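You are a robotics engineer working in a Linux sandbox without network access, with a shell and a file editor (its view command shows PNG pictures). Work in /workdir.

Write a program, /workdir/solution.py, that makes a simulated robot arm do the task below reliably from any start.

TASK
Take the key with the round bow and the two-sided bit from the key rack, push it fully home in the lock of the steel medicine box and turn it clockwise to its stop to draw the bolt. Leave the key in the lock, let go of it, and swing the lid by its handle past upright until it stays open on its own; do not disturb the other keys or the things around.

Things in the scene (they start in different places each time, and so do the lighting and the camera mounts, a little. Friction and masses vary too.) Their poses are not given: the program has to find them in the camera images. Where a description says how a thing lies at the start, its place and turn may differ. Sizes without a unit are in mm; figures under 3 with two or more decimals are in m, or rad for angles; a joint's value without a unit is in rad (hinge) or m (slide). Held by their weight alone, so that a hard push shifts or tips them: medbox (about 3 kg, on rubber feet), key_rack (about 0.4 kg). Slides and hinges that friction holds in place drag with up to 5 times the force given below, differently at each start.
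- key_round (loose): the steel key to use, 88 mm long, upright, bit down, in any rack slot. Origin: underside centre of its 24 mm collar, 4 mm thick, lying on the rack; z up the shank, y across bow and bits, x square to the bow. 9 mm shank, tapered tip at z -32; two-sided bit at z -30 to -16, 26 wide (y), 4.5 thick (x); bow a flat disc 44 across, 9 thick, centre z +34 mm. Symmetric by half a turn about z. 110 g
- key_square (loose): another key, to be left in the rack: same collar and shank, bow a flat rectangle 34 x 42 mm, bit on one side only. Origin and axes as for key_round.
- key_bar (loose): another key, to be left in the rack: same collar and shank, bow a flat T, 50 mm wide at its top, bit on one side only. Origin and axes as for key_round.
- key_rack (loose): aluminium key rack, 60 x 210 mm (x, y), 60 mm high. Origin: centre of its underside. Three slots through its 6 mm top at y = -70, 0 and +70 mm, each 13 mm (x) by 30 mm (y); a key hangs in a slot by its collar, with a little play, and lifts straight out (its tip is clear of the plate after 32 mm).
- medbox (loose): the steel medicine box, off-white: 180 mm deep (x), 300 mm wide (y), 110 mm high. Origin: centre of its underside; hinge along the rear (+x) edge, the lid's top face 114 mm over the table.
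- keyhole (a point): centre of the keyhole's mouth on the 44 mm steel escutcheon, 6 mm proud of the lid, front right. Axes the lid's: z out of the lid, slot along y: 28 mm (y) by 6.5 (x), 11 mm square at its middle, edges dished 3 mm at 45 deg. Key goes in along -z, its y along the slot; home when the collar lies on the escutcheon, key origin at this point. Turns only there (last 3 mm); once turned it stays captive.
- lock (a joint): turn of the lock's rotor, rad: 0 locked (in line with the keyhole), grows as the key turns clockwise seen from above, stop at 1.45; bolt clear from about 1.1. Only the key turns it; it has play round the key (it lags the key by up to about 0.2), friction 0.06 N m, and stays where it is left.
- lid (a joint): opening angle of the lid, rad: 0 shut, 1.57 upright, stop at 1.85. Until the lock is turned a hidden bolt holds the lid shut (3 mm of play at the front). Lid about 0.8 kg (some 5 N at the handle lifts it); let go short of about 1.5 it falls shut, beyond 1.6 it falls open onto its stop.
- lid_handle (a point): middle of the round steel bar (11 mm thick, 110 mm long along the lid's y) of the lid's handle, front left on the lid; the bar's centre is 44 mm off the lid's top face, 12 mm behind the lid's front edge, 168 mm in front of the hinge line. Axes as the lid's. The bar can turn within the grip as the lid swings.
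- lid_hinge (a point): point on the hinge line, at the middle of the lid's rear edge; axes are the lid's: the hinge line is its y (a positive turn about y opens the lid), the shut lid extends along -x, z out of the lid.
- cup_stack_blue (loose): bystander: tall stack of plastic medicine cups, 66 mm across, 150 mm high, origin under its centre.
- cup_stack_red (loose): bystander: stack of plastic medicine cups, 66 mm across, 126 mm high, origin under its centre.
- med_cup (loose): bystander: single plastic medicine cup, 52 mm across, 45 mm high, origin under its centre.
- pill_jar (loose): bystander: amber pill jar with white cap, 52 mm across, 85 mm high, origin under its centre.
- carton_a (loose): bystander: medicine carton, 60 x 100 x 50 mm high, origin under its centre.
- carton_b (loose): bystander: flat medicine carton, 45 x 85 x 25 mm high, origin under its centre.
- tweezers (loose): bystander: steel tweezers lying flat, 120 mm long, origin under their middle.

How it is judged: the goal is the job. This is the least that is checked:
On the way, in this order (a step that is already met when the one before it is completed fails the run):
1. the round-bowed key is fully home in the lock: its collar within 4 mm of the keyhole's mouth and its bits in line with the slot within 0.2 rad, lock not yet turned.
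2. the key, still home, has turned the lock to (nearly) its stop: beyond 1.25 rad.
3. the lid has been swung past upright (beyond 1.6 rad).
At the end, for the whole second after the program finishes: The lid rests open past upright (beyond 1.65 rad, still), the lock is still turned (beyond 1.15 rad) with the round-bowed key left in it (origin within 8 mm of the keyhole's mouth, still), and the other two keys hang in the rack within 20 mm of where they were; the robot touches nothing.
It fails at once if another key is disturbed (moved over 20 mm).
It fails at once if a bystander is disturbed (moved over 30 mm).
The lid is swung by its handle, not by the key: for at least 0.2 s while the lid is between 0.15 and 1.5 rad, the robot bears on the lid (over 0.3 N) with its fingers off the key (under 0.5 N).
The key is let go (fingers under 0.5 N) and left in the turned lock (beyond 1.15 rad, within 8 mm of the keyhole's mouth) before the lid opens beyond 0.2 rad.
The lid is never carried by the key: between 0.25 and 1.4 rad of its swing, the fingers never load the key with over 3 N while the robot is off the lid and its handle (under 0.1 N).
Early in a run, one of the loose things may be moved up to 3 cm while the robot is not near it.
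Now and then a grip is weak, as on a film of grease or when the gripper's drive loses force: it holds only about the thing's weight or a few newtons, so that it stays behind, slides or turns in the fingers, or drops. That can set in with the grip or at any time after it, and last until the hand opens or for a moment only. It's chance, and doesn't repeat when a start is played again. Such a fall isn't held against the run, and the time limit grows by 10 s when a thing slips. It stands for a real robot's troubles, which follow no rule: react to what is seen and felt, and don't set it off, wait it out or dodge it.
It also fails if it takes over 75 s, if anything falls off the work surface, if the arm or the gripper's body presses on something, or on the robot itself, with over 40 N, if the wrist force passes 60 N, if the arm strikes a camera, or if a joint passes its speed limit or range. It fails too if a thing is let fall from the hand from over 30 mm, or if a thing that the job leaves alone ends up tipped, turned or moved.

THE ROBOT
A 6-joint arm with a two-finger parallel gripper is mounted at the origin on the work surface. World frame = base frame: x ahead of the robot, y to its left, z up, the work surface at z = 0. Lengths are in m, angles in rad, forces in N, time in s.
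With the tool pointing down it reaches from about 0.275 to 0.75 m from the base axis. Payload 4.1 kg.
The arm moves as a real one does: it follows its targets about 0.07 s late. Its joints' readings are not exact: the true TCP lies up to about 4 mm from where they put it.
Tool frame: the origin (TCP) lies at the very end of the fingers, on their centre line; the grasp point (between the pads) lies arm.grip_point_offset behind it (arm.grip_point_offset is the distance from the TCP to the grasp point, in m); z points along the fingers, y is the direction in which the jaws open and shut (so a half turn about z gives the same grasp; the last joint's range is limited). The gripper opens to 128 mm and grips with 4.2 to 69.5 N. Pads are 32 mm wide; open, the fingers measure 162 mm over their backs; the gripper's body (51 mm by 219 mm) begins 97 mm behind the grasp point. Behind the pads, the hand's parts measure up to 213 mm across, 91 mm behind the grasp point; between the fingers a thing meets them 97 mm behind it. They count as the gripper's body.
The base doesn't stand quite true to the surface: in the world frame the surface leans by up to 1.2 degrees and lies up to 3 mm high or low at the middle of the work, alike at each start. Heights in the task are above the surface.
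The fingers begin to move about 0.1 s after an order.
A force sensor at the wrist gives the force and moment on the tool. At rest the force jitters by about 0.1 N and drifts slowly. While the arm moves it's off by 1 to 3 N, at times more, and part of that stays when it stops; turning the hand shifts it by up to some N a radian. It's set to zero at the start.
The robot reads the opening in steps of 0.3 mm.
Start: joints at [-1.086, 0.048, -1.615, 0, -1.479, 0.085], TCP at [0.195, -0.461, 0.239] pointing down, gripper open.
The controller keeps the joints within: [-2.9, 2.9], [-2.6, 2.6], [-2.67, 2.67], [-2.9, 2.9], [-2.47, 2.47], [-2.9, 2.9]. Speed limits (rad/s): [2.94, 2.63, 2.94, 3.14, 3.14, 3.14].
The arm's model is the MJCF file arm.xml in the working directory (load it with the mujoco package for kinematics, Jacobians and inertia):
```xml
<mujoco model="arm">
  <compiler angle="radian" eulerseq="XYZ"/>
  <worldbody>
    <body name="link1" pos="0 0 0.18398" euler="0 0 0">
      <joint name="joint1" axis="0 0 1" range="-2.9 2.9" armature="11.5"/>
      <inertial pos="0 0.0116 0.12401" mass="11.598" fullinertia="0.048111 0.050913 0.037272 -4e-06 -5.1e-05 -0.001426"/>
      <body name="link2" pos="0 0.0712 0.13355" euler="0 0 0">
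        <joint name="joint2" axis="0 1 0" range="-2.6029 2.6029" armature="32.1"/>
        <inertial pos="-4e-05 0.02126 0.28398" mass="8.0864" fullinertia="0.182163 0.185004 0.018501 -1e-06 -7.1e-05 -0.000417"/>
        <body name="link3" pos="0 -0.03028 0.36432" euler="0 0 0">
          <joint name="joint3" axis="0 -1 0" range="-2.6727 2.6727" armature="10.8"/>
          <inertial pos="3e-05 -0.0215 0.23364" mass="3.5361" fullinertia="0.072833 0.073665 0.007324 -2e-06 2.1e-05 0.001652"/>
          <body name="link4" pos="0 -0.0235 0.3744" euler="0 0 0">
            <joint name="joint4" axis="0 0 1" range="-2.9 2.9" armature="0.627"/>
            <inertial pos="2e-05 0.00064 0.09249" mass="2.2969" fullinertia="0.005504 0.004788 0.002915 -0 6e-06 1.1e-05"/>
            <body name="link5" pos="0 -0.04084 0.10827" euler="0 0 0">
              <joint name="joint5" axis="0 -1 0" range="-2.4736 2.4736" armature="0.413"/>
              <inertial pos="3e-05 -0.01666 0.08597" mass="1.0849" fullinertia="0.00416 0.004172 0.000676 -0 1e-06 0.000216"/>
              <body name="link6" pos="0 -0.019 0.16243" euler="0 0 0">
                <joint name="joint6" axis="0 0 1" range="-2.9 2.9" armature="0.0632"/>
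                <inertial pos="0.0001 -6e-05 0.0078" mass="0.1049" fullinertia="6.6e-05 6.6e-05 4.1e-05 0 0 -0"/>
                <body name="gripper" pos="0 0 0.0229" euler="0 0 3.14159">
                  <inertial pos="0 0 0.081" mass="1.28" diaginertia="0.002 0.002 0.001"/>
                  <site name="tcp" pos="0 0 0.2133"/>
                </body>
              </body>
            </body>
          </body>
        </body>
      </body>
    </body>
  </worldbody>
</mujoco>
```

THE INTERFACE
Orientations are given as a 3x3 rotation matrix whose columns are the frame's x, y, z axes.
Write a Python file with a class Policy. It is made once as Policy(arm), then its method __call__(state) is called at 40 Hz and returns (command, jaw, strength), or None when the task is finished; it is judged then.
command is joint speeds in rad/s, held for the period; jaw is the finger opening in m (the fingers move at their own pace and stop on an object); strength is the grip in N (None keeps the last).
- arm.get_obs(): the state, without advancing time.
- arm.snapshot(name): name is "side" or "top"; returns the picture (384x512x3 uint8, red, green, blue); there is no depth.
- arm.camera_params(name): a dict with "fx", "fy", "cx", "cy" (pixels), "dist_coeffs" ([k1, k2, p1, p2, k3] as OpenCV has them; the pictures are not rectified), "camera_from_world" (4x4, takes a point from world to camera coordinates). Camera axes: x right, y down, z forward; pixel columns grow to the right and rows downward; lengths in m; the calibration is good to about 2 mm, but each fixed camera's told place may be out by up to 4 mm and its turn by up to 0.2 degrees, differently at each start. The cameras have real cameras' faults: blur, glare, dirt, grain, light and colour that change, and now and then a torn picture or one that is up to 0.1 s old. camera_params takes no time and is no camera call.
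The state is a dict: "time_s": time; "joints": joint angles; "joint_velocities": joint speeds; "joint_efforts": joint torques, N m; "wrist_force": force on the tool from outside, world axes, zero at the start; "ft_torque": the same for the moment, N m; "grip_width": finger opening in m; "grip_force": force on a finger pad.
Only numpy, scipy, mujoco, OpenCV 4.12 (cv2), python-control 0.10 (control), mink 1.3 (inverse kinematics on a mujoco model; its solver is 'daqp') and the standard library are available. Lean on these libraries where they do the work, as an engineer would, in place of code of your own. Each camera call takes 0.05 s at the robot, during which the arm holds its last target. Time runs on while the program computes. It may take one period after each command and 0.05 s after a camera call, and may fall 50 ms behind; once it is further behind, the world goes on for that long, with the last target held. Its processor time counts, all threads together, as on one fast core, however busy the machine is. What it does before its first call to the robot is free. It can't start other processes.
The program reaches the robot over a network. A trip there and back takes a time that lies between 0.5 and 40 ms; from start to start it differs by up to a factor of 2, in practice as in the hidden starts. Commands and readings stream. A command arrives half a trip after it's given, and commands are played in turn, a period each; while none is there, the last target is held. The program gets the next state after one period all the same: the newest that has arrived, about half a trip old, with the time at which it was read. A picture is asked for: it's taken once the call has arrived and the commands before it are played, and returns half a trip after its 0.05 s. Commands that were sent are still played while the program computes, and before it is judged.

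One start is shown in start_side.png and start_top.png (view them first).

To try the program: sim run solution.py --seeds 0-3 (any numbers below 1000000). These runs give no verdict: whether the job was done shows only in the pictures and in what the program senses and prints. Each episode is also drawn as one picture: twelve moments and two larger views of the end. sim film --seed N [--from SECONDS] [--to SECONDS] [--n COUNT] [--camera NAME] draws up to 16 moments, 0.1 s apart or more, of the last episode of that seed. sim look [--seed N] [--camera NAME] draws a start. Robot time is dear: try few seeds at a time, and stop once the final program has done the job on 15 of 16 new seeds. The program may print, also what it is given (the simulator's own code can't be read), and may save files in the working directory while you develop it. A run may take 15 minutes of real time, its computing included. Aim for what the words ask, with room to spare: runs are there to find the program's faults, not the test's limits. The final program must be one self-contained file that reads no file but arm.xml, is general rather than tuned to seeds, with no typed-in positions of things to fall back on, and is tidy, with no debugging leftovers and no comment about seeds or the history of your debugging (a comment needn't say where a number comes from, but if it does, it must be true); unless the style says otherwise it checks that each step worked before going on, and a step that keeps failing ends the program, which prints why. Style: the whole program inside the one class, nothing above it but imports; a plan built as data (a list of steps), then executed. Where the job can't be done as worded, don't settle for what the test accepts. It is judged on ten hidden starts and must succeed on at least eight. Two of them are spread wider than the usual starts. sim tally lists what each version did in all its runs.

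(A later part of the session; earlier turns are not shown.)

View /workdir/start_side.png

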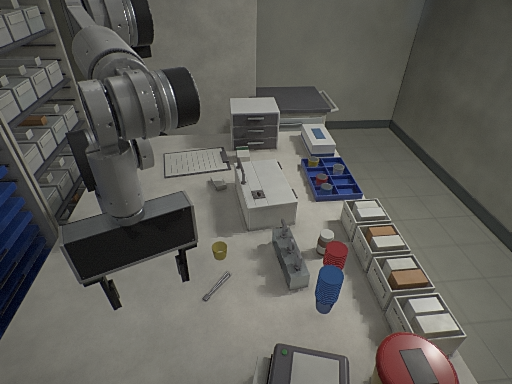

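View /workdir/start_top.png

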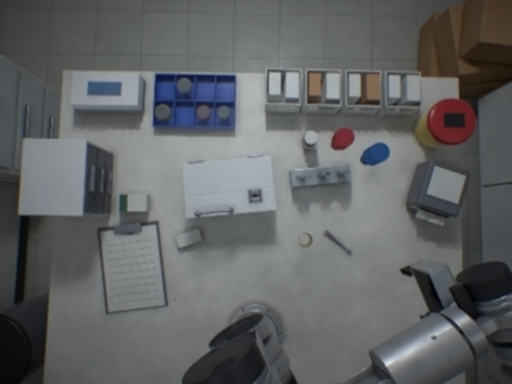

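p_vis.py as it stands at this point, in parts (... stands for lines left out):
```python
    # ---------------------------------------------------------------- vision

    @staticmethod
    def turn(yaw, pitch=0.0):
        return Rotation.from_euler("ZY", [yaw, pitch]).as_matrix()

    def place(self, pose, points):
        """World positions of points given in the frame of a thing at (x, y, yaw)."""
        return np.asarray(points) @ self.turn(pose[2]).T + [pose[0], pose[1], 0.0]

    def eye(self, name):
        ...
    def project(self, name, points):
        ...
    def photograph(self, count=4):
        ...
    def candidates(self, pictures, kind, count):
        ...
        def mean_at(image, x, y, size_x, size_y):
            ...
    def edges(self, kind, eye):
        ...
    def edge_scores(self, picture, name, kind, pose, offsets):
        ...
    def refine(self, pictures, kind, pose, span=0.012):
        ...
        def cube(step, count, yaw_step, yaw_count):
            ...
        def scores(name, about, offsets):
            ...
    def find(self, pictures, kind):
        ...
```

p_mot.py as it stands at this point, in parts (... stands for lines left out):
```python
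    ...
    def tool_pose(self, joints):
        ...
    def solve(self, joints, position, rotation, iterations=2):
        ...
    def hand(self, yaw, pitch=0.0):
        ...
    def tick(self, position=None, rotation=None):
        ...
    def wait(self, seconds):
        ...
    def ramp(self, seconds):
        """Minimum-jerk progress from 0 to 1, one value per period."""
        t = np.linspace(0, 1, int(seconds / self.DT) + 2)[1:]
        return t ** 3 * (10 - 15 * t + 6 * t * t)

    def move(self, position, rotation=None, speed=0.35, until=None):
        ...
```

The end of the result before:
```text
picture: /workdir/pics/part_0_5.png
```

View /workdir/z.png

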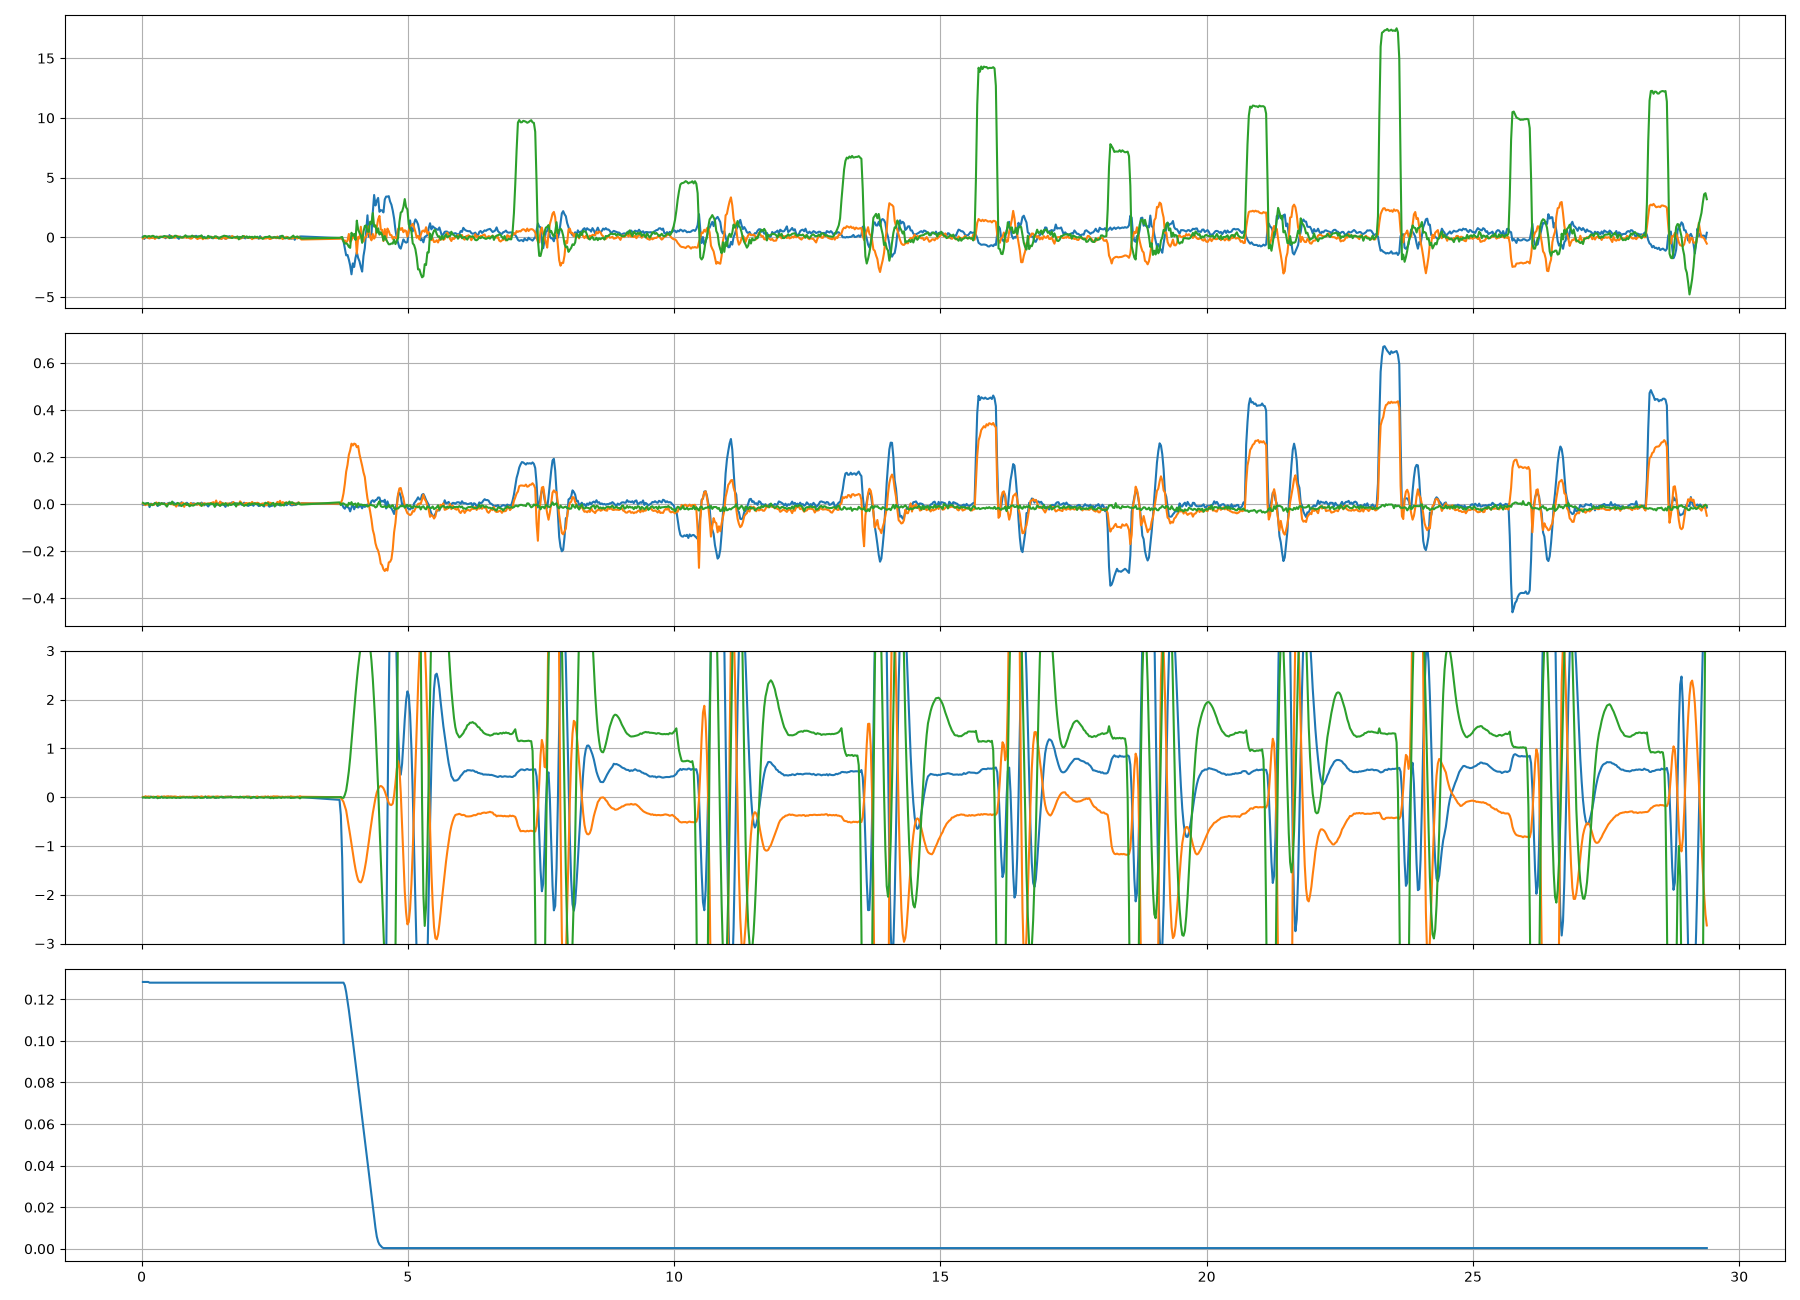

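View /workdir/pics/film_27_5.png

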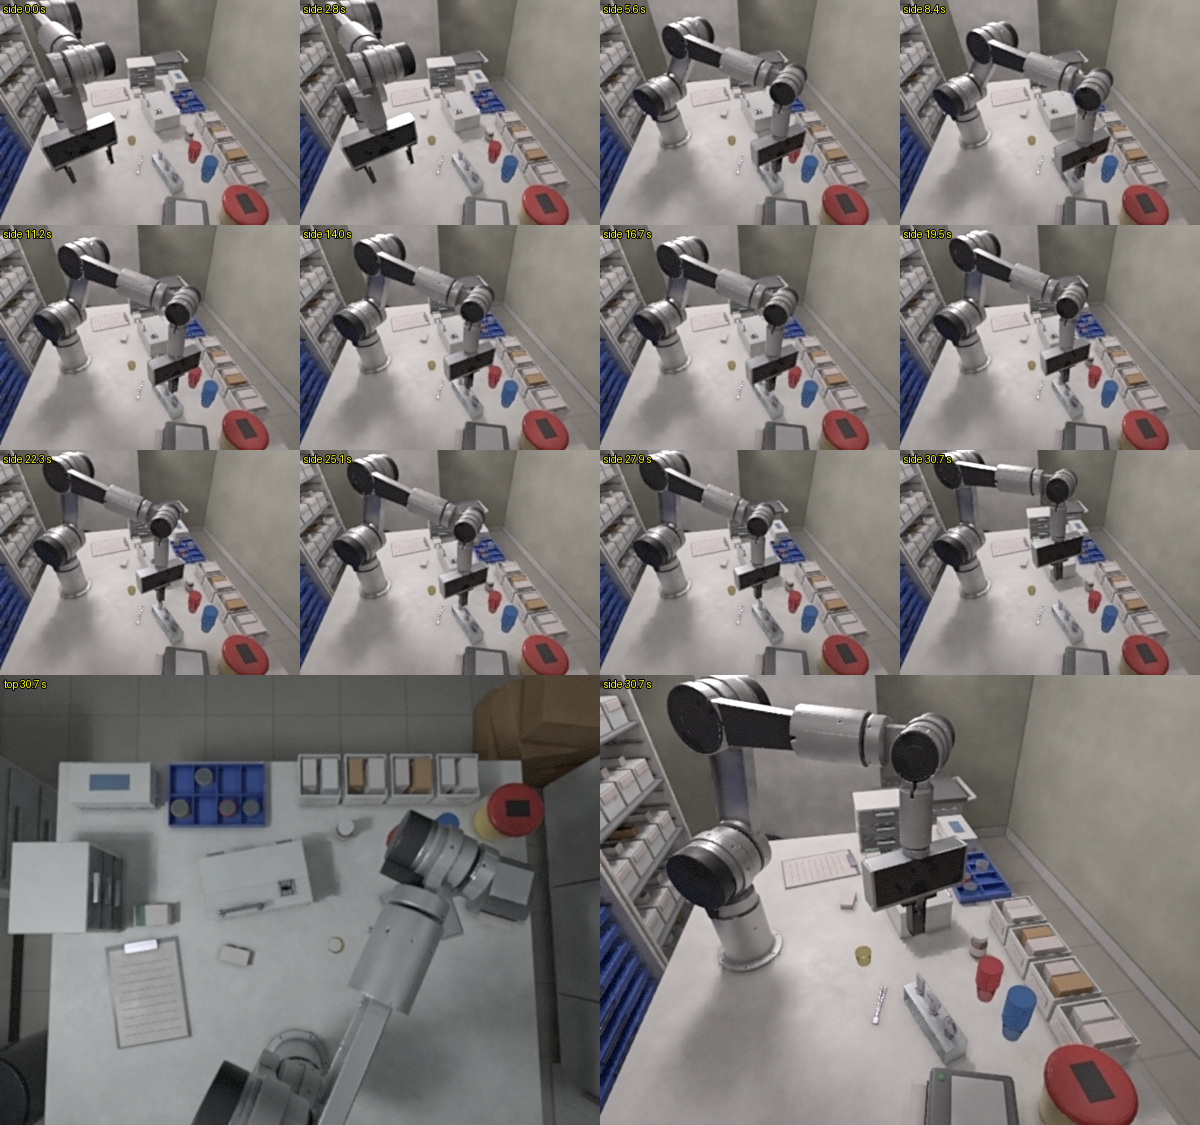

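```bash
cd /workdir; python - <<'E'
s=open('p_vis.py').read()
s=s.replace('''    def turn(yaw, pitch=0.0):
        return Rotation.from_euler("ZY", [yaw, pitch]).as_matrix()''','''    def turn(yaw, pitch=0.0, roll=0.0):
        return Rotation.from_euler("ZYX", [yaw, pitch, roll]).as_matrix()''')
open('p_vis.py','w').write(s)
E
cat > p_core.py <<'E'
    def __init__(self, arm):
        self.arm = arm
        self.cameras = {name: arm.camera_params(name) for name in self.CAMERAS}
        model = mujoco.MjModel.from_xml_path("arm.xml")
        self.kinematics = mink.Configuration(model)
        self.task = mink.FrameTask("tcp", "site", position_cost=1.0, orientation_cost=0.5)
        self.limits = [mink.ConfigurationLimit(model, min_distance_from_limits=0.03)]
        self.pose, self.fits = {}, {}
        self.jaw, self.strength = 0.0, 20.0
        self.zero = np.zeros(6)
        self.plan = [
            ("survey", self.survey),
            ("identify key", self.identify_key),
            ("take key", self.take_key),
            ("carry key", self.carry_key),
            ("insert key", self.insert_key),
            ("turn key", self.turn_key),
            ("release key", self.release_key),
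            ("open lid", self.open_lid),
        ]
        self.commands = self.execute()

    def __call__(self, state):
        self.state = state
        self.tcp = self.tool_pose(state["joints"])[0]
        return next(self.commands, None)

    def execute(self):
        """Runs the plan. A failed step names the step to resume from, by default itself."""
        self.joints = np.array(self.state["joints"])
        self.position, rotation = self.tool_pose(self.joints)
        self.angles = np.array([self.joints[0] - self.joints[5] - np.pi / 2, 0.0, 0.0])
        self.viewpoint = self.position.copy()
        names = [name for name, _ in self.plan]
        failures, index = dict.fromkeys(names, 0), 0
        while index < len(self.plan):
            name, step = self.plan[index]
            try:
                yield from step()
                index += 1
            except self.Failed as failure:
                reason, resume = (*failure.args, name)[:2]
                failures[name] += 1
                print(f"{self.state['time_s']:.1f} s, {name}: {reason}")
                if resume is None or failures[name] >= self.ATTEMPTS:
                    print(f"Giving up at '{name}': {reason}")
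                    return
                index = names.index(resume)
        print(f"Done after {self.state['time_s']:.1f} s")

E
cat > p_steps.py <<'E'
    # ----------------------------------------------------------------- steps

    def survey(self):
        """Finds the box and the rack, with the arm out of both cameras' way."""
        if np.linalg.norm(self.position - self.viewpoint) > 0.01:
            yield from self.travel(self.viewpoint, self.facing(self.viewpoint, self.angles[0], near=True))
        pictures = self.photograph()
        for kind in ("box", "rack"):
            quality, self.pose[kind], self.fits[kind] = self.find(pictures, kind)
            if quality < 0.42:
                raise self.Failed(f"cannot see the {kind}")
        self.first = pictures
        self.slots = sorted(self.SLOTS, key=lambda y: -self.glint(pictures, y))

    def identify_key(self):
        """Feels the top of the likeliest bow: only the round one falls away to both sides."""
        rack = self.pose["rack"]
        top = self.SIZE["rack"][2] + self.BOW_TOP
        above = self.place(rack, [0, self.slots[0], self.TRAVEL_HEIGHT])
        yaw = self.facing(above, rack[2])
        self.jaw = 0.0
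        yield from self.travel(above, yaw)
        if self.has_moved("rack", "side"):
            raise self.Failed("the rack has moved", "survey")
        clearance = 0.008
        for slot in self.slots:
            centre = self.place(rack, [0, slot, top])
            yield from self.move(centre + self.UP * clearance, [yaw, 0, 0], settle=0.15)
            if not (yield from self.touch(clearance + 0.014)):
                raise self.Failed("no key under the fingers", "survey")
            centre[2] = top = self.tcp[2]
            clearance, reaches = 0.005, []
            for side in (1, -1):
                reaches.append((yield from self.feel_shoulder(centre, yaw, side)))
                if reaches[-1] < 0.005:
                    break
            yield from self.move(np.array([*self.position[:2], self.position[2] + 0.004]))
            self.note('feel', slot, centre * 1000, np.array(reaches) * 1000)
            if min(reaches) > 0.005 and abs(np.mean(reaches) - self.SHOULDER) < 0.005:
                offset = (reaches[1] - reaches[0]) / 2
                self.key = centre + self.turn(yaw)[:, 1] * offset - self.UP * self.BOW_TOP
                self.key_yaw = yaw
                self.bias = self.key - self.place(rack, [0, slot, self.SIZE["rack"][2]])
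                return
        raise self.Failed("none of the bows feels round", "survey")

    def feel_shoulder(self, top, yaw, side):
        """Touches a bow beside its top with one edge of the fingertips, the other edge raised clear of
        the next key. Returns how far from a round bow's centre the drop felt would lie."""
        angles = [yaw, 0, side * self.FEEL_TILT]
        edge = self.turn(*angles)[:, 1] * side * self.FINGER_HALF_WIDTH
        start = top + self.turn(yaw)[:, 1] * side * self.SHOULDER + edge + self.UP * 0.003
        yield from self.move(np.array([*self.position[:2], start[2] + 0.002]))
        yield from self.move(start, angles, settle=0.15)
        yield from self.touch(0.016)
        drop = np.clip(top[2] - (self.tcp - edge)[2], 0, self.BOW_RADIUS)
        yield from self.move(start + self.UP * 0.002)
        return np.sqrt(drop * (2 * self.BOW_RADIUS - drop))

    def take_key(self):
        self.jaw = 0.036
        yield from self.move(self.key + self.UP * (self.BOW_TOP + 0.01), [self.key_yaw, 0, 0])
        yield from self.grasp(self.key + self.UP * self.grip_height, self.BOW_THICKNESS, 50.0)
        self.bias[:2] += (self.position - self.key)[:2]
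        self.key[:2] = self.position[:2]
        self.note('bias', self.bias * 1000)
        along, start = self.turn(self.key_yaw)[:, 1], self.position.copy()
        yield from self.tare()
        for shift in (0.0, 0.002, -0.002, 0.004, -0.004):
            yield from self.move(np.array([*(start + along * shift)[:2], self.position[2]]))
            caught = yield from self.glide(self.UP, start[2] + 0.038 - self.position[2], 0.03,
                                           lambda: self.wrench()[2] < -4.5)
            if not caught:
                break
            self.note('caught', self.position - start)
            yield from self.move(self.position - self.UP * 0.005)
        if caught or not self.holding(self.BOW_THICKNESS):
            if caught:
                yield from self.move(start)
            yield from self.let_go(0.036)
            raise self.Failed("the key stayed in the rack")

    def carry_key(self):
        yield from self.move(np.array([*self.position[:2], self.TRAVEL_HEIGHT]))
        if self.has_moved("box", "top"):
            yield from self.travel(self.viewpoint, self.facing(self.viewpoint, self.angles[0], near=True))
            _, self.pose["box"], self.fits["box"] = self.find(self.photograph(), "box")
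        self.keyhole = self.place(self.pose["box"], self.KEYHOLE) + self.bias * [0.5, 0.5, 1]
        self.lock_yaw = self.facing(self.keyhole, self.pose["box"][2])
        yield from self.travel(self.keyhole + self.UP * (self.grip_height + self.KEY_TIP + 0.012), self.lock_yaw)
        if not self.holding(self.BOW_THICKNESS):
            raise self.Failed("the key fell", None)

    def insert_key(self):
        """Lets the dished keyhole guide the key in; where it lands on the flat, tries the next spot."""
        mouth = self.keyhole + self.UP * (self.grip_height + self.KEY_TIP)
        spots = [(0, 0), (0, 6), (0, -6), (7, 0), (-7, 0), (7, 6), (-7, -6), (7, -6), (-7, 6), (0, 12), (0, -12)]
        height = mouth[2] + 0.012
        for spot in spots:
            aim = mouth + self.turn(self.lock_yaw) @ [spot[0] / 1000, spot[1] / 1000, 0]
            yield from self.move(np.array([*aim[:2], height]), [self.lock_yaw, 0, 0], settle=0.15)
            yield from self.tare()
            yield from self.push_down(mouth[2] - self.KEY_TIP - 0.012)
            self.note('spot', spot, self.turn(self.lock_yaw).T @ (self.tcp - mouth) * 1000,
                      self.angles[0] - self.lock_yaw, self.wrench())
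            if self.tcp[2] < mouth[2] - self.KEY_TIP + 0.009:
                self.keyhole = self.tcp - self.UP * self.grip_height
                self.lock_yaw = self.angles[0]
                return
            height = self.tcp[2] + 0.005
            yield from self.move(np.array([*self.position[:2], height]))
        raise self.Failed("cannot find the keyhole")

    def push_down(self, lowest):
        """Pushes down lightly, giving way sideways and in yaw, until there is no more progress."""
        trail = []
        while self.position[2] > lowest:
            wrench = self.wrench()
            velocity = 0.0012 * self.soften(wrench[:3], 0.4)
            velocity[2] = -0.014 if wrench[2] < 2 else 0.0005 * (wrench[2] - 9)
            spin = 1.0 * self.soften(wrench[5], 0.02)
            yield from self.tick(self.position + velocity * self.DT, self.angles + [spin * self.DT, 0, 0])
            trail = trail + [self.tcp] if wrench[2] > 2 else []
            if len(trail) > 16 and np.linalg.norm(trail[-1] - trail[-16]) < 0.0003:
                return

    def turn_key(self):
        """Turns clockwise, keeping the key lightly seated, until the lock's stop is felt."""
        speed = 0.0
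        while True:
            wrench, turned = self.wrench(), self.lock_yaw - self.angles[0]
            if wrench[5] > 0.55 or turned > 1.9:
                break
            speed = min(speed + 3 * self.DT, max(0.25, min(0.9, 3 * (1.45 - turned))))
            velocity = np.array([0.0008, 0.0008, 0.0004]) * self.soften(wrench[:3] - self.UP * 4, 1.0)
            yield from self.tick(self.position + velocity * self.DT, self.angles - [speed * self.DT, 0, 0])
        self.note('turned', turned, wrench, self.state['grip_width'])
        yield from self.move(self.position, self.angles + [0.05, 0, 0])
        if not 1.35 < turned < 1.9:
            raise self.Failed(f"the key turned {turned:.2f} rad, not to the stop", None)

    def release_key(self):
        yield from self.let_go(0.036)
        yield from self.move(self.position + self.UP * 0.055)

    def open_lid(self):
        box = self.turn(self.pose["box"][2])
        hinge = self.keyhole + box @ (self.HINGE - self.KEYHOLE)
        lever = self.HANDLE - self.HINGE
        yaw = self.facing(hinge, self.pose["box"][2])
        depth = self.arm.grip_point_offset + 0.005

        def grip_pose(angle, lean):
            angles = np.array([yaw, -lean * np.sign(np.cos(yaw - self.pose["box"][2])), 0.0])
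            return hinge + box @ self.turn(0, angle) @ lever - self.turn(*angles)[:, 2] * depth, angles

        def reachable(lean):
            position, angles = grip_pose(self.LID_STOP, lean)
            joints = self.solve(self.joints, position + self.turn(*angles)[:, 2] * 0.04, angles, 25)
            return joints[2] < -0.5

        lean = next((a for a in np.arange(0, 0.5, 0.05) if reachable(a)), 0.5)
        start, angles = grip_pose(0, 0)
        self.jaw = 0.04
        yield from self.move(start + self.UP * 0.045, angles)
        yield from self.grasp(start, self.BAR_THICKNESS, 25.0)
        give = self.position - start
        self.note('handle', give * 1000, lean)
        for s in self.ramp(4.5):
            angle = s * (self.LID_STOP - 0.03)
            force = self.wrench()[:3]
            tangent = box @ self.turn(0, angle) @ np.cross([0, 1, 0], lever) / np.linalg.norm(lever)
            resistance = -force @ tangent
            if not self.holding(self.BAR_THICKNESS) or resistance > (22 if angle < 1.6 else 6):
                break
            give += 0.0012 * self.soften(force + resistance * tangent, 1.0) * self.DT
            position, angles = grip_pose(angle, lean * s)
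            yield from self.tick(position + give, angles)
        self.note('lid', angle, give * 1000, self.wrench(), self.state['grip_width'])
        yield from self.wait(0.2)
        yield from self.let_go(0.026)
        yield from self.move(self.position + self.turn(*self.angles)[:, 2] * 0.05)
        yield from self.move(self.position - box[:, 0] * 0.08 + self.UP * 0.01, settle=0.2)
        if angle < 1.6:
            raise self.Failed("the lid did not open")

E
cat > p_mot.py <<'E'
    # ------------------------------------------------------ motion and touch

    def tool_pose(self, joints):
        self.kinematics.update(joints)
        frame = self.kinematics.get_transform_frame_to_world("tcp", "site")
        return frame.translation(), frame.rotation().as_matrix()

    def solve(self, joints, position, angles, iterations=2):
        """Joints for a TCP pose. At angles (yaw, 0, 0) the fingers point down and open along yaw."""
        rotation = self.turn(*angles) @ np.array([[0.0, 1, 0], [1, 0, 0], [0, 0, -1]])
        self.kinematics.update(joints)
        self.task.set_target(mink.SE3.from_rotation_and_translation(mink.SO3.from_matrix(rotation), position))
        for _ in range(iterations):
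            step = mink.solve_ik(self.kinematics, [self.task], 1.0, "daqp", damping=1e-4, limits=self.limits)
            self.kinematics.integrate_inplace(step, 1.0)
        return self.kinematics.q

    def facing(self, position, yaw, near=False):
        """Of the equivalent yaws that the last joint can reach, the nearest one or else the one that
        leaves most room for turning clockwise."""
        middle = np.arctan2(position[1], position[0]) - np.pi / 2
        options = [a for a in yaw + np.pi * np.arange(-3, 4) if abs(a - middle) < 2.7]
        return min(options, key=lambda a: abs(a - self.angles[0])) if near else max(options)

    def tick(self, position=None, angles=None):
        """One control period towards a TCP pose, by default the last one."""
        self.position = np.array(self.position if position is None else position)
        self.angles = np.array(self.angles if angles is None else angles, float)
        speed = (self.solve(self.joints, self.position, self.angles) - self.joints) / self.DT
        speed /= max(1.0, abs(speed / self.JOINT_SPEEDS).max())
        self.joints = self.joints + speed * self.DT
        yield speed, self.jaw, self.strength

    def wait(self, seconds):
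        for _ in range(round(seconds / self.DT)):
            yield from self.tick()

    def ramp(self, seconds):
        """Minimum-jerk progress from 0 to 1, one value per period."""
        t = np.linspace(0, 1, int(seconds / self.DT) + 2)[1:]
        return t ** 3 * (10 - 15 * t + 6 * t * t)

    def move(self, position, angles=None, settle=0.0, until=lambda: False):
        """A straight move. Returns True if the condition cut it short."""
        start, start_angles = self.position, self.angles
        twist = (start_angles if angles is None else np.array(angles)) - start_angles
        distance = np.linalg.norm(position - start) + 0.25 * np.linalg.norm(twist[1:])
        for s in self.ramp(max(2.3 * distance ** 0.5, abs(twist[0]) / 1.25, 0.8 * abs(twist[0]) ** 0.5)):
            if until():
                return True
            yield from self.tick(start + s * (position - start), start_angles + s * twist)
        yield from self.wait(settle)
        return False

    def travel(self, position, yaw):
        """Up, across and down, over everything on the table."""
        for point in (self.position, position):
            corner = np.array([*point[:2], max(point[2], self.TRAVEL_HEIGHT)])
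            yield from self.move(corner, [yaw, 0, 0] if point is position else None)
        yield from self.move(position, settle=0.1)

    def glide(self, direction, distance, speed, until):
        """A steady move. Returns True if the condition cut it short."""
        for i in range(round(distance / speed / self.DT) + 2):
            if until():
                return True
            yield from self.tick(self.position + direction * speed * min(1, (i + 1) / 4) * self.DT)
        return False

    def wrench(self):
        return np.r_[self.state["wrist_force"], self.state["ft_torque"]] - self.zero

    @staticmethod
    def soften(value, dead_band):
        return value - np.clip(value, -dead_band, dead_band)

    def tare(self):
        readings = []
        for _ in range(5):
            yield from self.tick()
            readings.append(self.wrench())
        self.zero = self.zero + np.mean(readings, axis=0)

    def touch(self, distance):
        """Creeps down until the fingers meet something. Returns whether they did."""
        lowest = self.position[2] - distance
        yield from self.tare()
        while (yield from self.glide(-self.UP, self.position[2] - lowest, 0.01, lambda: self.wrench()[2] > 1.3)):
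            yield from self.wait(0.05)
            if self.wrench()[2] > 1.3:
                return True
        return False

    def holding(self, thickness):
        return abs(self.state["grip_width"] - thickness) < 0.003

    def grasp(self, position, thickness, strength):
        """Lowers the open fingers round a thing and closes them, centring the hand on it."""
        yield from self.wait(0.1)
        start = self.position.copy()
        if (yield from self.move(position, settle=0.2, until=lambda: self.wrench()[2] > 9)):
            yield from self.move(start)
            raise self.Failed("the fingers landed on something")
        yield from self.tare()
        across, self.jaw = self.turn(*self.angles)[:, 0], 0.0
        for self.strength in np.r_[np.full(18, 5.0), np.linspace(5.0, strength, 16)]:
            push = self.soften(self.wrench()[:3] @ across, 0.3)
            yield from self.tick(self.position + across * np.clip(0.003 * push, -0.01, 0.01) * self.DT)
        if not self.holding(thickness):
            width = self.state["grip_width"]
            yield from self.let_go(0.036)
            yield from self.move(start)
            raise self.Failed(f"the fingers closed to {width * 1000:.0f} mm, not {thickness * 1000:.0f}")

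    def let_go(self, opening):
        self.jaw = opening
        yield from self.wait(0.4)

E
cat > p_vis2.py <<'E'
    def has_moved(self, kind, name):
        offsets = np.stack(np.meshgrid(*[np.arange(-6, 7) * 0.0015] * 2, [-0.02, 0, 0.02]), -1).reshape(-1, 3)
        now = self.photograph(3)
        a, b = (self.edge_scores(p[name], name, kind, self.fits[kind][name], offsets) for p in (self.first, now))
        shift = offsets[b.argmax()] - offsets[a.argmax()]
        self.note('moved?', kind, round(a.max(), 2), round(b.max(), 2), shift * 1000)
        return b.max() < 0.8 * a.max() or np.linalg.norm(shift[:2]) > 0.004

    def glint(self, pictures, slot):
        """The curved rim of a round bow tends to catch the light, which flat tops rarely do."""
        angle = np.linspace(-1.2, 1.2, 15)
        rim = np.stack([0 * angle, slot + 0.022 * np.sin(angle), 0.094 + 0.022 * np.cos(angle)], -1)
        total = 0
        for name in self.CAMERAS:
            pixels = self.project(name, self.place(self.fits["rack"][name], rim))[None]
            values = cv2.remap(cv2.dilate(pictures[name], np.ones((2, 2))), pixels, None, cv2.INTER_LINEAR)
            total += values.max() - np.median(values)
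        return total
E
python - <<'E'
s=open('p_head.py').read()
s=s.rstrip()+'''
    BOW_THICKNESS, BAR_THICKNESS, LID_STOP = 0.009, 0.011, 1.85

    ATTEMPTS = 4
    JOINT_SPEEDS = np.array([1.8, 1.6, 1.8, 2.4, 2.4, 2.4])
    TRAVEL_HEIGHT = 0.23
    FINGER_HALF_WIDTH = 0.015
    SHOULDER, FEEL_TILT = 0.012, 0.2

'''
open('p_head.py','w').write(s)
s=open('p_core.py').read().replace("        self.zero =","        self.grip_height = self.BOW_TOP - self.BOW_RADIUS - arm.grip_point_offset\n        self.zero =")
open('p_core.py','w').write(s)
E
cat > devtail.py <<'E'

import pickle as _pk, time as _tm
np.set_printoptions(precision=2,suppress=True,linewidth=200)
_Base=Policy
class _Arm:
    def __init__(s,a): s.a=a; s.grip_point_offset=a.grip_point_offset; s.shots=[]; s.t=0
    def camera_params(s,n): return s.a.camera_params(n)
    def get_obs(s): return s.a.get_obs()
    def snapshot(s,n):
        im=s.a.snapshot(n); s.shots.append((s.t,n,im)); return im
class Policy(_Base):
    def __init__(s,arm):
        s.log=[]; s.notes=[]; s.fn=f'logs/r{_tm.time():.3f}.pkl'; super().__init__(_Arm(arm))
    def note(s,*a): print(f"  {s.state['time_s']:.1f}",*a); s.notes.append((s.state['time_s'],)+a)
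    def __call__(s,st):
        s.arm.t=st['time_s']
        try: c=super().__call__(st)
        except Exception:
            import traceback; print(traceback.format_exc()); c=None
        s.log.append((st,s.tcp,s.position.copy(),s.angles.copy(),s.zero.copy()))
        if st['time_s']>84: c=None
        if c is None:
            print(s.fn,{k:v*1000 for k,v in s.pose.items()},getattr(s,'slots',0))
            _pk.dump(dict(log=s.log,notes=s.notes,shots=s.arm.shots,cam=s.cameras,pose=s.pose),open(s.fn,'wb'))
        return c
E
mkdir -p logs; cat > build.sh <<'E'
cat p_head.py p_core.py p_steps.py p_mot.py p_vis.py p_vis2.py > full.py; cat full.py devtail.py > dev.py
E
cat > go.sh <<'E'
sh build.sh; sim run dev.py --seeds $1 > last.log 2>&1; cat last.log >> all.log; grep -v "^  printed" last.log | sed 's/(forces smoothed.*limit)//'
python - <<'P'
import re,os
for b in re.split(r'\n(?=seed \d+: )','\n'+open('last.log').read()):
    m=re.match(r'seed (\d+):.*?(logs/r[\d.]+pkl)',b,re.S)
    if m: os.rename(m[2],f'logs/s{int(m[1]):03d}.pkl')
P
E
cat > plot.py <<'E'
import sys,pickle,numpy as np,matplotlib; matplotlib.use('Agg'); import matplotlib.pyplot as P
L=pickle.load(open(f'logs/s{int(sys.argv[1]):03d}.pkl','rb'))['log']
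if len(sys.argv)>2: L=[l for l in L if float(sys.argv[2])<l[0]['time_s']<float(sys.argv[3])]
t=np.array([l[0]['time_s'] for l in L])
f,a=P.subplots(6,1,figsize=(17,13),sharex=True)
a[0].plot(t,[l[0]['wrist_force']-l[4][:3] for l in L]); a[1].plot(t,[l[0]['ft_torque']-l[4][3:] for l in L]); a[2].plot(t,[(l[1][2]*1000,l[2][2]*1000) for l in L]); a[3].plot(t,[(l[1]-L[-1][1])[:2]*1000 for l in L]); a[4].plot(t,[(l[0]['grip_width']*1000,l[0]['grip_force']) for l in L]); a[5].plot(t,[l[3] for l in L])
for x,n in zip(a,'F T z xy grip ang'.split()):x.grid(); x.set_ylabel(n)
P.tight_layout();P.savefig('z.png')
E
sh go.sh 0-1
```

```text
seed 0: ran (34.12 s, 0.28 s of it while the program computed)
  peaks : {'wrist_N': 46.41, 'joint_speed': 0.5}
      3.1 moved? rack 0.74 0.74 [0. 0. 0.]
      10.6 feel 0.07 [ 624.82 -185.15  112.84] [12.94 13.28]
      13.0 bias [-0.29  0.17 -3.16]
      13.3 caught [0. 0. 0.]
      13.7 caught [-0.  0.  0.]
      14.3 caught [ 0. -0.  0.]
      14.9 caught [-0.  0.  0.]
      15.5 caught [ 0. -0.  0.]
    16.2 s, take key: the key stayed in the rack
      18.5 bias [-0.38  0.16 -3.16]
      18.8 caught [0. 0. 0.]
      19.3 caught [-0.  0.  0.]
      19.8 caught [ 0. -0.  0.]
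      20.4 caught [-0.  0.  0.]
      21.0 caught [ 0. -0.  0.]
    21.8 s, take key: the key stayed in the rack
      24.0 bias [-0.07  0.17 -3.16]
      24.3 caught [0. 0. 0.]
      24.8 caught [-0.  0.  0.]
      25.4 caught [ 0. -0.  0.]
      25.9 caught [-0.  0.  0.]
      26.6 caught [ 0. -0.  0.]
    27.3 s, take key: the key stayed in the rack
      29.6 bias [ 0.15  0.17 -3.16]
      29.8 caught [0. 0. 0.]
      30.3 caught [-0.  0.  0.]
      30.9 caught [ 0. -0.  0.]
      31.5 caught [-0.  0.  0.]
      32.1 caught [ 0. -0.  0.]
    32.8 s, take key: the key stayed in the rack
    Giving up at 'take key': the key stayed in the rack
    logs/r1799215241.465.pkl {'box': array([ 581.53,  150.88, -205.  ]), 'rack': array([ 626.15, -255.14,   19.  ])} [0.07, 0.0, -0.07]
seed 1: ran (40.28 s, 0.3 s of it while the program computed)
  peaks : {'wrist_N': 41.18, 'joint_speed': 0.54}
      2.7 moved? rack 0.76 0.79 [0. 0. 0.]
      9.4 feel 0.07 [ 554.74 -327.13  112.03] [5.29 4.73]
      16.8 feel -0.07 [ 493.47 -453.01  109.98] [18.27  9.04]
      19.1 bias [-2.17 -4.08 -6.02]
      19.4 caught [0. 0. 0.]
      19.9 caught [0. 0. 0.]
      20.5 caught [-0. -0.  0.]
      21.1 caught [0. 0. 0.]
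      21.7 caught [-0. -0.  0.]
    22.4 s, take key: the key stayed in the rack
      24.7 bias [-1.94 -4.19 -6.02]
      24.9 caught [0. 0. 0.]
      25.4 caught [0. 0. 0.]
      26.0 caught [-0. -0.  0.]
      26.6 caught [0. 0. 0.]
      27.2 caught [-0. -0.  0.]
    27.9 s, take key: the key stayed in the rack
      30.2 bias [-1.8  -4.26 -6.02]
      30.5 caught [0. 0. 0.]
      31.0 caught [0. 0. 0.]
      31.5 caught [-0. -0.  0.]
      32.1 caught [0. 0. 0.]
      32.7 caught [-0. -0.  0.]
    33.5 s, take key: the key stayed in the rack
      35.7 bias [-1.64 -4.34 -6.02]
      36.0 caught [0. 0. 0.]
      36.5 caught [0. 0. 0.]
      37.1 caught [-0. -0.  0.]
      37.6 caught [0. 0. 0.]
      38.2 caught [-0. -0.  0.]
    39.0 s, take key: the key stayed in the rack
    Giving up at 'take key': the key stayed in the rack
    logs/r1799215241.487.pkl {'box': array([523.78,  79.33, 152.  ]), 'rack': array([ 524.11, -390.07, -453.  ])} [0.07, -0.07, 0.0]
seed 0 drawn, picture: /workdir/pics/film_29_0.png
seed 1 drawn, picture: /workdir/pics/film_29_1.png
2 run
```

```bash
cd /workdir; python plot.py 0 2 17
```

View /workdir/z.png

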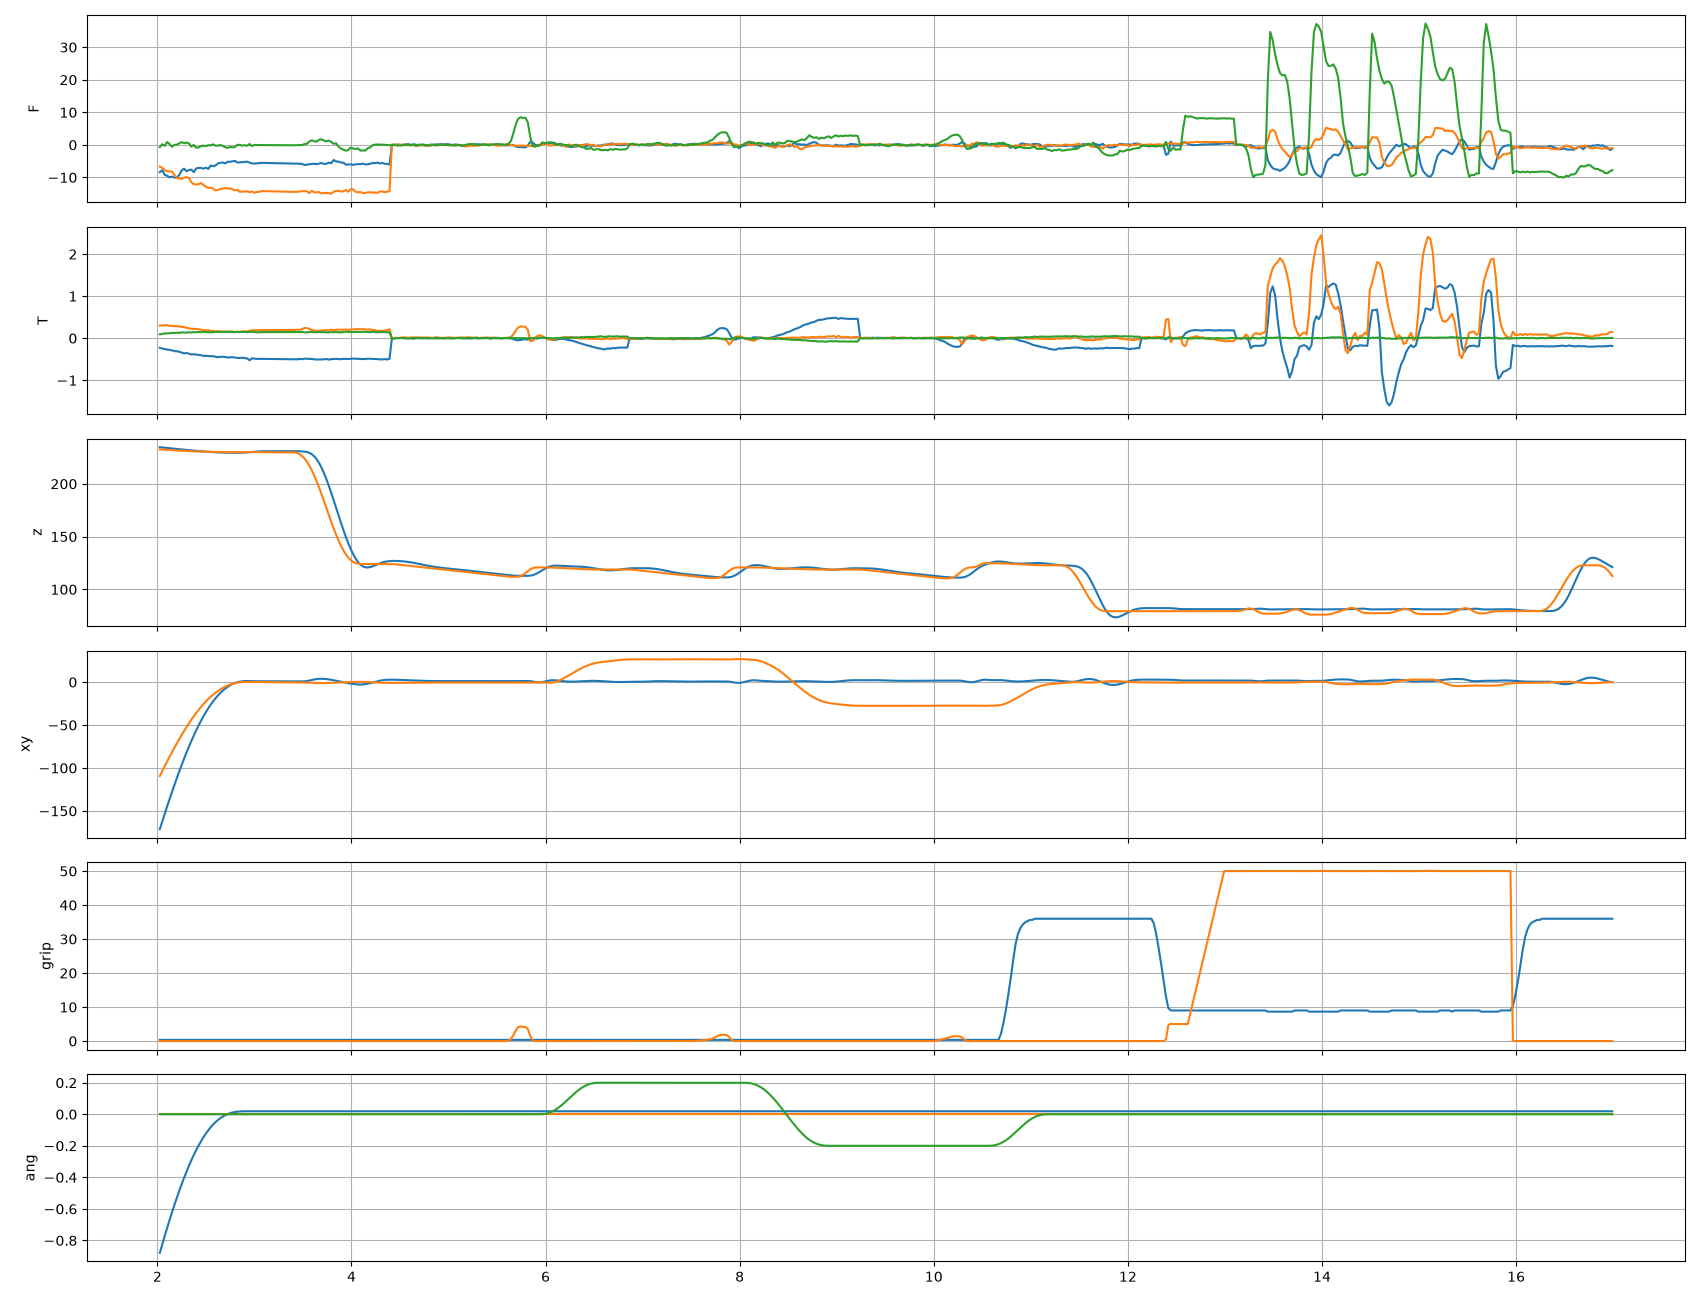

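```bash
cd /workdir; cat > ident.py <<'E'
import pickle,numpy as np,mujoco,matplotlib; matplotlib.use('Agg'); import matplotlib.pyplot as P
from full import Policy
from scipy.optimize import least_squares
class A: grip_point_offset=.0115; camera_params=lambda s,n:0
p=Policy(A()); m=mujoco.MjModel.from_xml_path('arm.xml'); d=mujoco.MjData(m)
np.set_printoptions(precision=4,suppress=True,linewidth=200)
f,a=P.subplots(6,2,figsize=(18,13))
for col,seed in enumerate((0,1)):
    L=pickle.load(open(f'logs/s{seed:03d}.pkl','rb'))['log']; L=[l for l in L if l[0]['time_s']<(12.3,18)[col]]
    t=np.array([l[0]['time_s'] for l in L]); q=np.array([l[0]['joints'] for l in L]); v=np.array([l[0]['joint_velocities'] for l in L]); tau=np.array([l[0]['joint_efforts'] for l in L])
    c=[];j=q[0]
    for l in L: j=p.solve(j,l[2],l[3],4); c.append(j)
    c=np.array(c); acc=np.gradient(v,.025,axis=0); MA=[];G=[]
    for i in range(len(L)):
        d.qpos=q[i]; d.qvel=0; mujoco.mj_forward(m,d); M=np.zeros((6,6)); mujoco.mj_fullM(m,M,d.qM) if hasattr(d,'qM') else mujoco.mj_fullM(m,d,M); MA.append(M@acc[i]); G.append(d.qfrc_bias.copy())
    MA=np.array(MA);G=np.array(G); print('M',np.diag(M))
    ok=np.convolve(np.abs(np.diff(t,prepend=0)-.025)>.03,np.ones(9),'same')==0
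    for k in range(6):
        best=None
        for lag in np.arange(0,6,.25):
            cl=np.interp(np.arange(len(t))-lag,np.arange(len(t)),c[:,k]); e=cl-q[:,k]
            X=np.c_[MA[:,k],v[:,k],np.tanh(v[:,k]/.01),G[:,k]-G[0,k],np.gradient(cl,.025)*0]
            w=np.linalg.lstsq(X[ok],e[ok],rcond=None)[0]; r=(e-X@w)[ok].std()
            if best is None or r<best[0]: best=(r,lag,w,e,X@w)
        print(k,'res',round(best[0]*1e3,3),'lag',best[1],'K',1/best[2][0],best[2][1:4]*1e3)
        a[k,col].plot(t,best[3],t,best[4])
P.tight_layout();P.savefig('z.png')
E
python ident.py
```

View /workdir/z.png

```text
Traceback (most recent call last):
  File "/workdir/ident.py", line 15, in <module>
    d.qpos=q[i]; d.qvel=0; mujoco.mj_forward(m,d); M=np.zeros((6,6)); mujoco.mj_fullM(m,M,d.qM) if hasattr(d,'qM') else mujoco.mj_fullM(m,d,M); MA.append(M@acc[i]); G.append(d.qfrc_bias.copy())
                                                                      ~~~~~~~~~~~~~~~^^^^^^^^^^
TypeError: mj_fullM(): incompatible function arguments. The following argument types are supported:
    1. (m: mujoco._structs.MjModel, d: mujoco._structs.MjData, dst: typing.Annotated[numpy.typing.NDArray[numpy.float64], "[m, n]", "flags.writeable", "flags.c_contiguous"]) -> None

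Invoked with: <mujoco._structs.MjModel object at 0x7fc029918030>, array([[0., 0., 0., 0., 0., 0.],
       [0., 0., 0., 0., 0., 0.],
       [0., 0., 0., 0., 0., 0.],
       [0., 0., 0., 0., 0., 0.],
       [0., 0., 0., 0., 0., 0.],
       [0., 0., 0., 0., 0., 0.]]), array([13.0823, 35.1048, -0.236 , 12.2956, -1.2807,  0.0206,  0.7456, -0.0719,  0.0696,  0.2231,  0.5211, -0.0025,  0.1281,  0.0364,  0.0192,  0.0642, -0.    ,  0.0001, -0.    , -0.    , -0.001 ])
```

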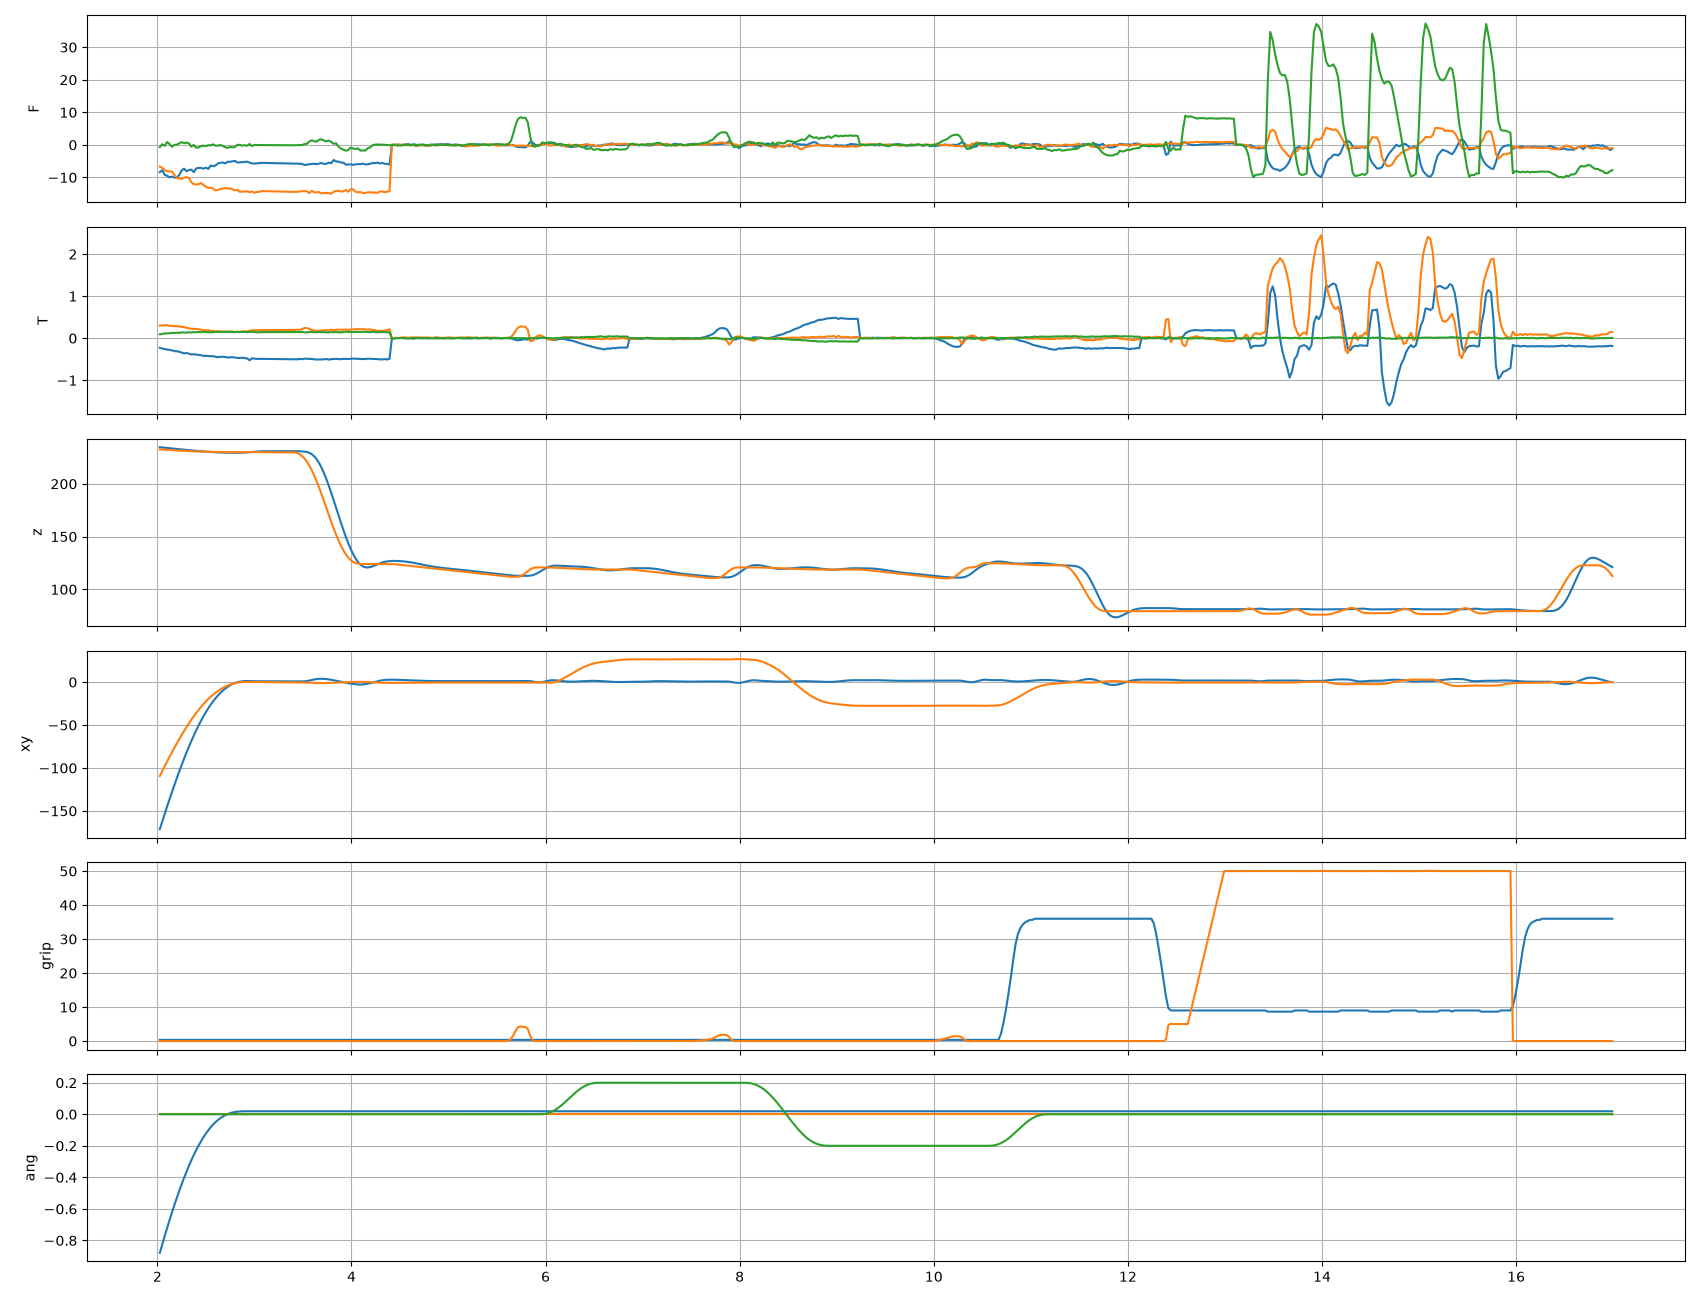

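```bash
cd /workdir; sed -i "s/mujoco.mj_fullM(m,M,d.qM) if hasattr(d,'qM') else //" ident.py; python ident.py
```

```text
M [14.5081 35.8875 12.3909  0.7363  0.5211  0.0642]
0 res 0.544 lag 1.25 K 3469.3497861032697 [60.5245  0.1673  0.    ]
1 res 0.692 lag 2.0 K 6878.622057973926 [47.1895  0.1085 -0.0107]
2 res 0.733 lag 2.0 K 3397.2315204404817 [43.3062  0.0992  1.1514]
3 res 0.263 lag 5.0 K 6450.313739873542 [-34.567    0.9056  -0.0461]
4 res 0.442 lag 2.5 K 2972.663112648192 [29.4142  0.4548  0.1479]
5 res 0.154 lag 2.5 K -130.16124999298728 [   29.8183     0.0923 -7242.9832]
M [14.7242 36.0329 12.3823  0.7376  0.5211  0.0642]
0 res 0.605 lag 1.5 K 3882.531783532246 [55.4896  0.1205  0.    ]
1 res 0.669 lag 2.0 K 7120.4796752663115 [45.9138  0.3713 -0.0095]
2 res 0.614 lag 2.0 K 3442.3617300185037 [42.3135  0.1549  1.1707]
3 res 0.329 lag 5.25 K 1746.882914728991 [-40.5925   0.766   -0.0997]
4 res 0.432 lag 4.75 K 12506.863513219367 [-27.5067   0.5547   0.736 ]
5 res 0.171 lag 2.5 K -128.3198586282365 [   29.8153     0.0895 -7601.1718]
```

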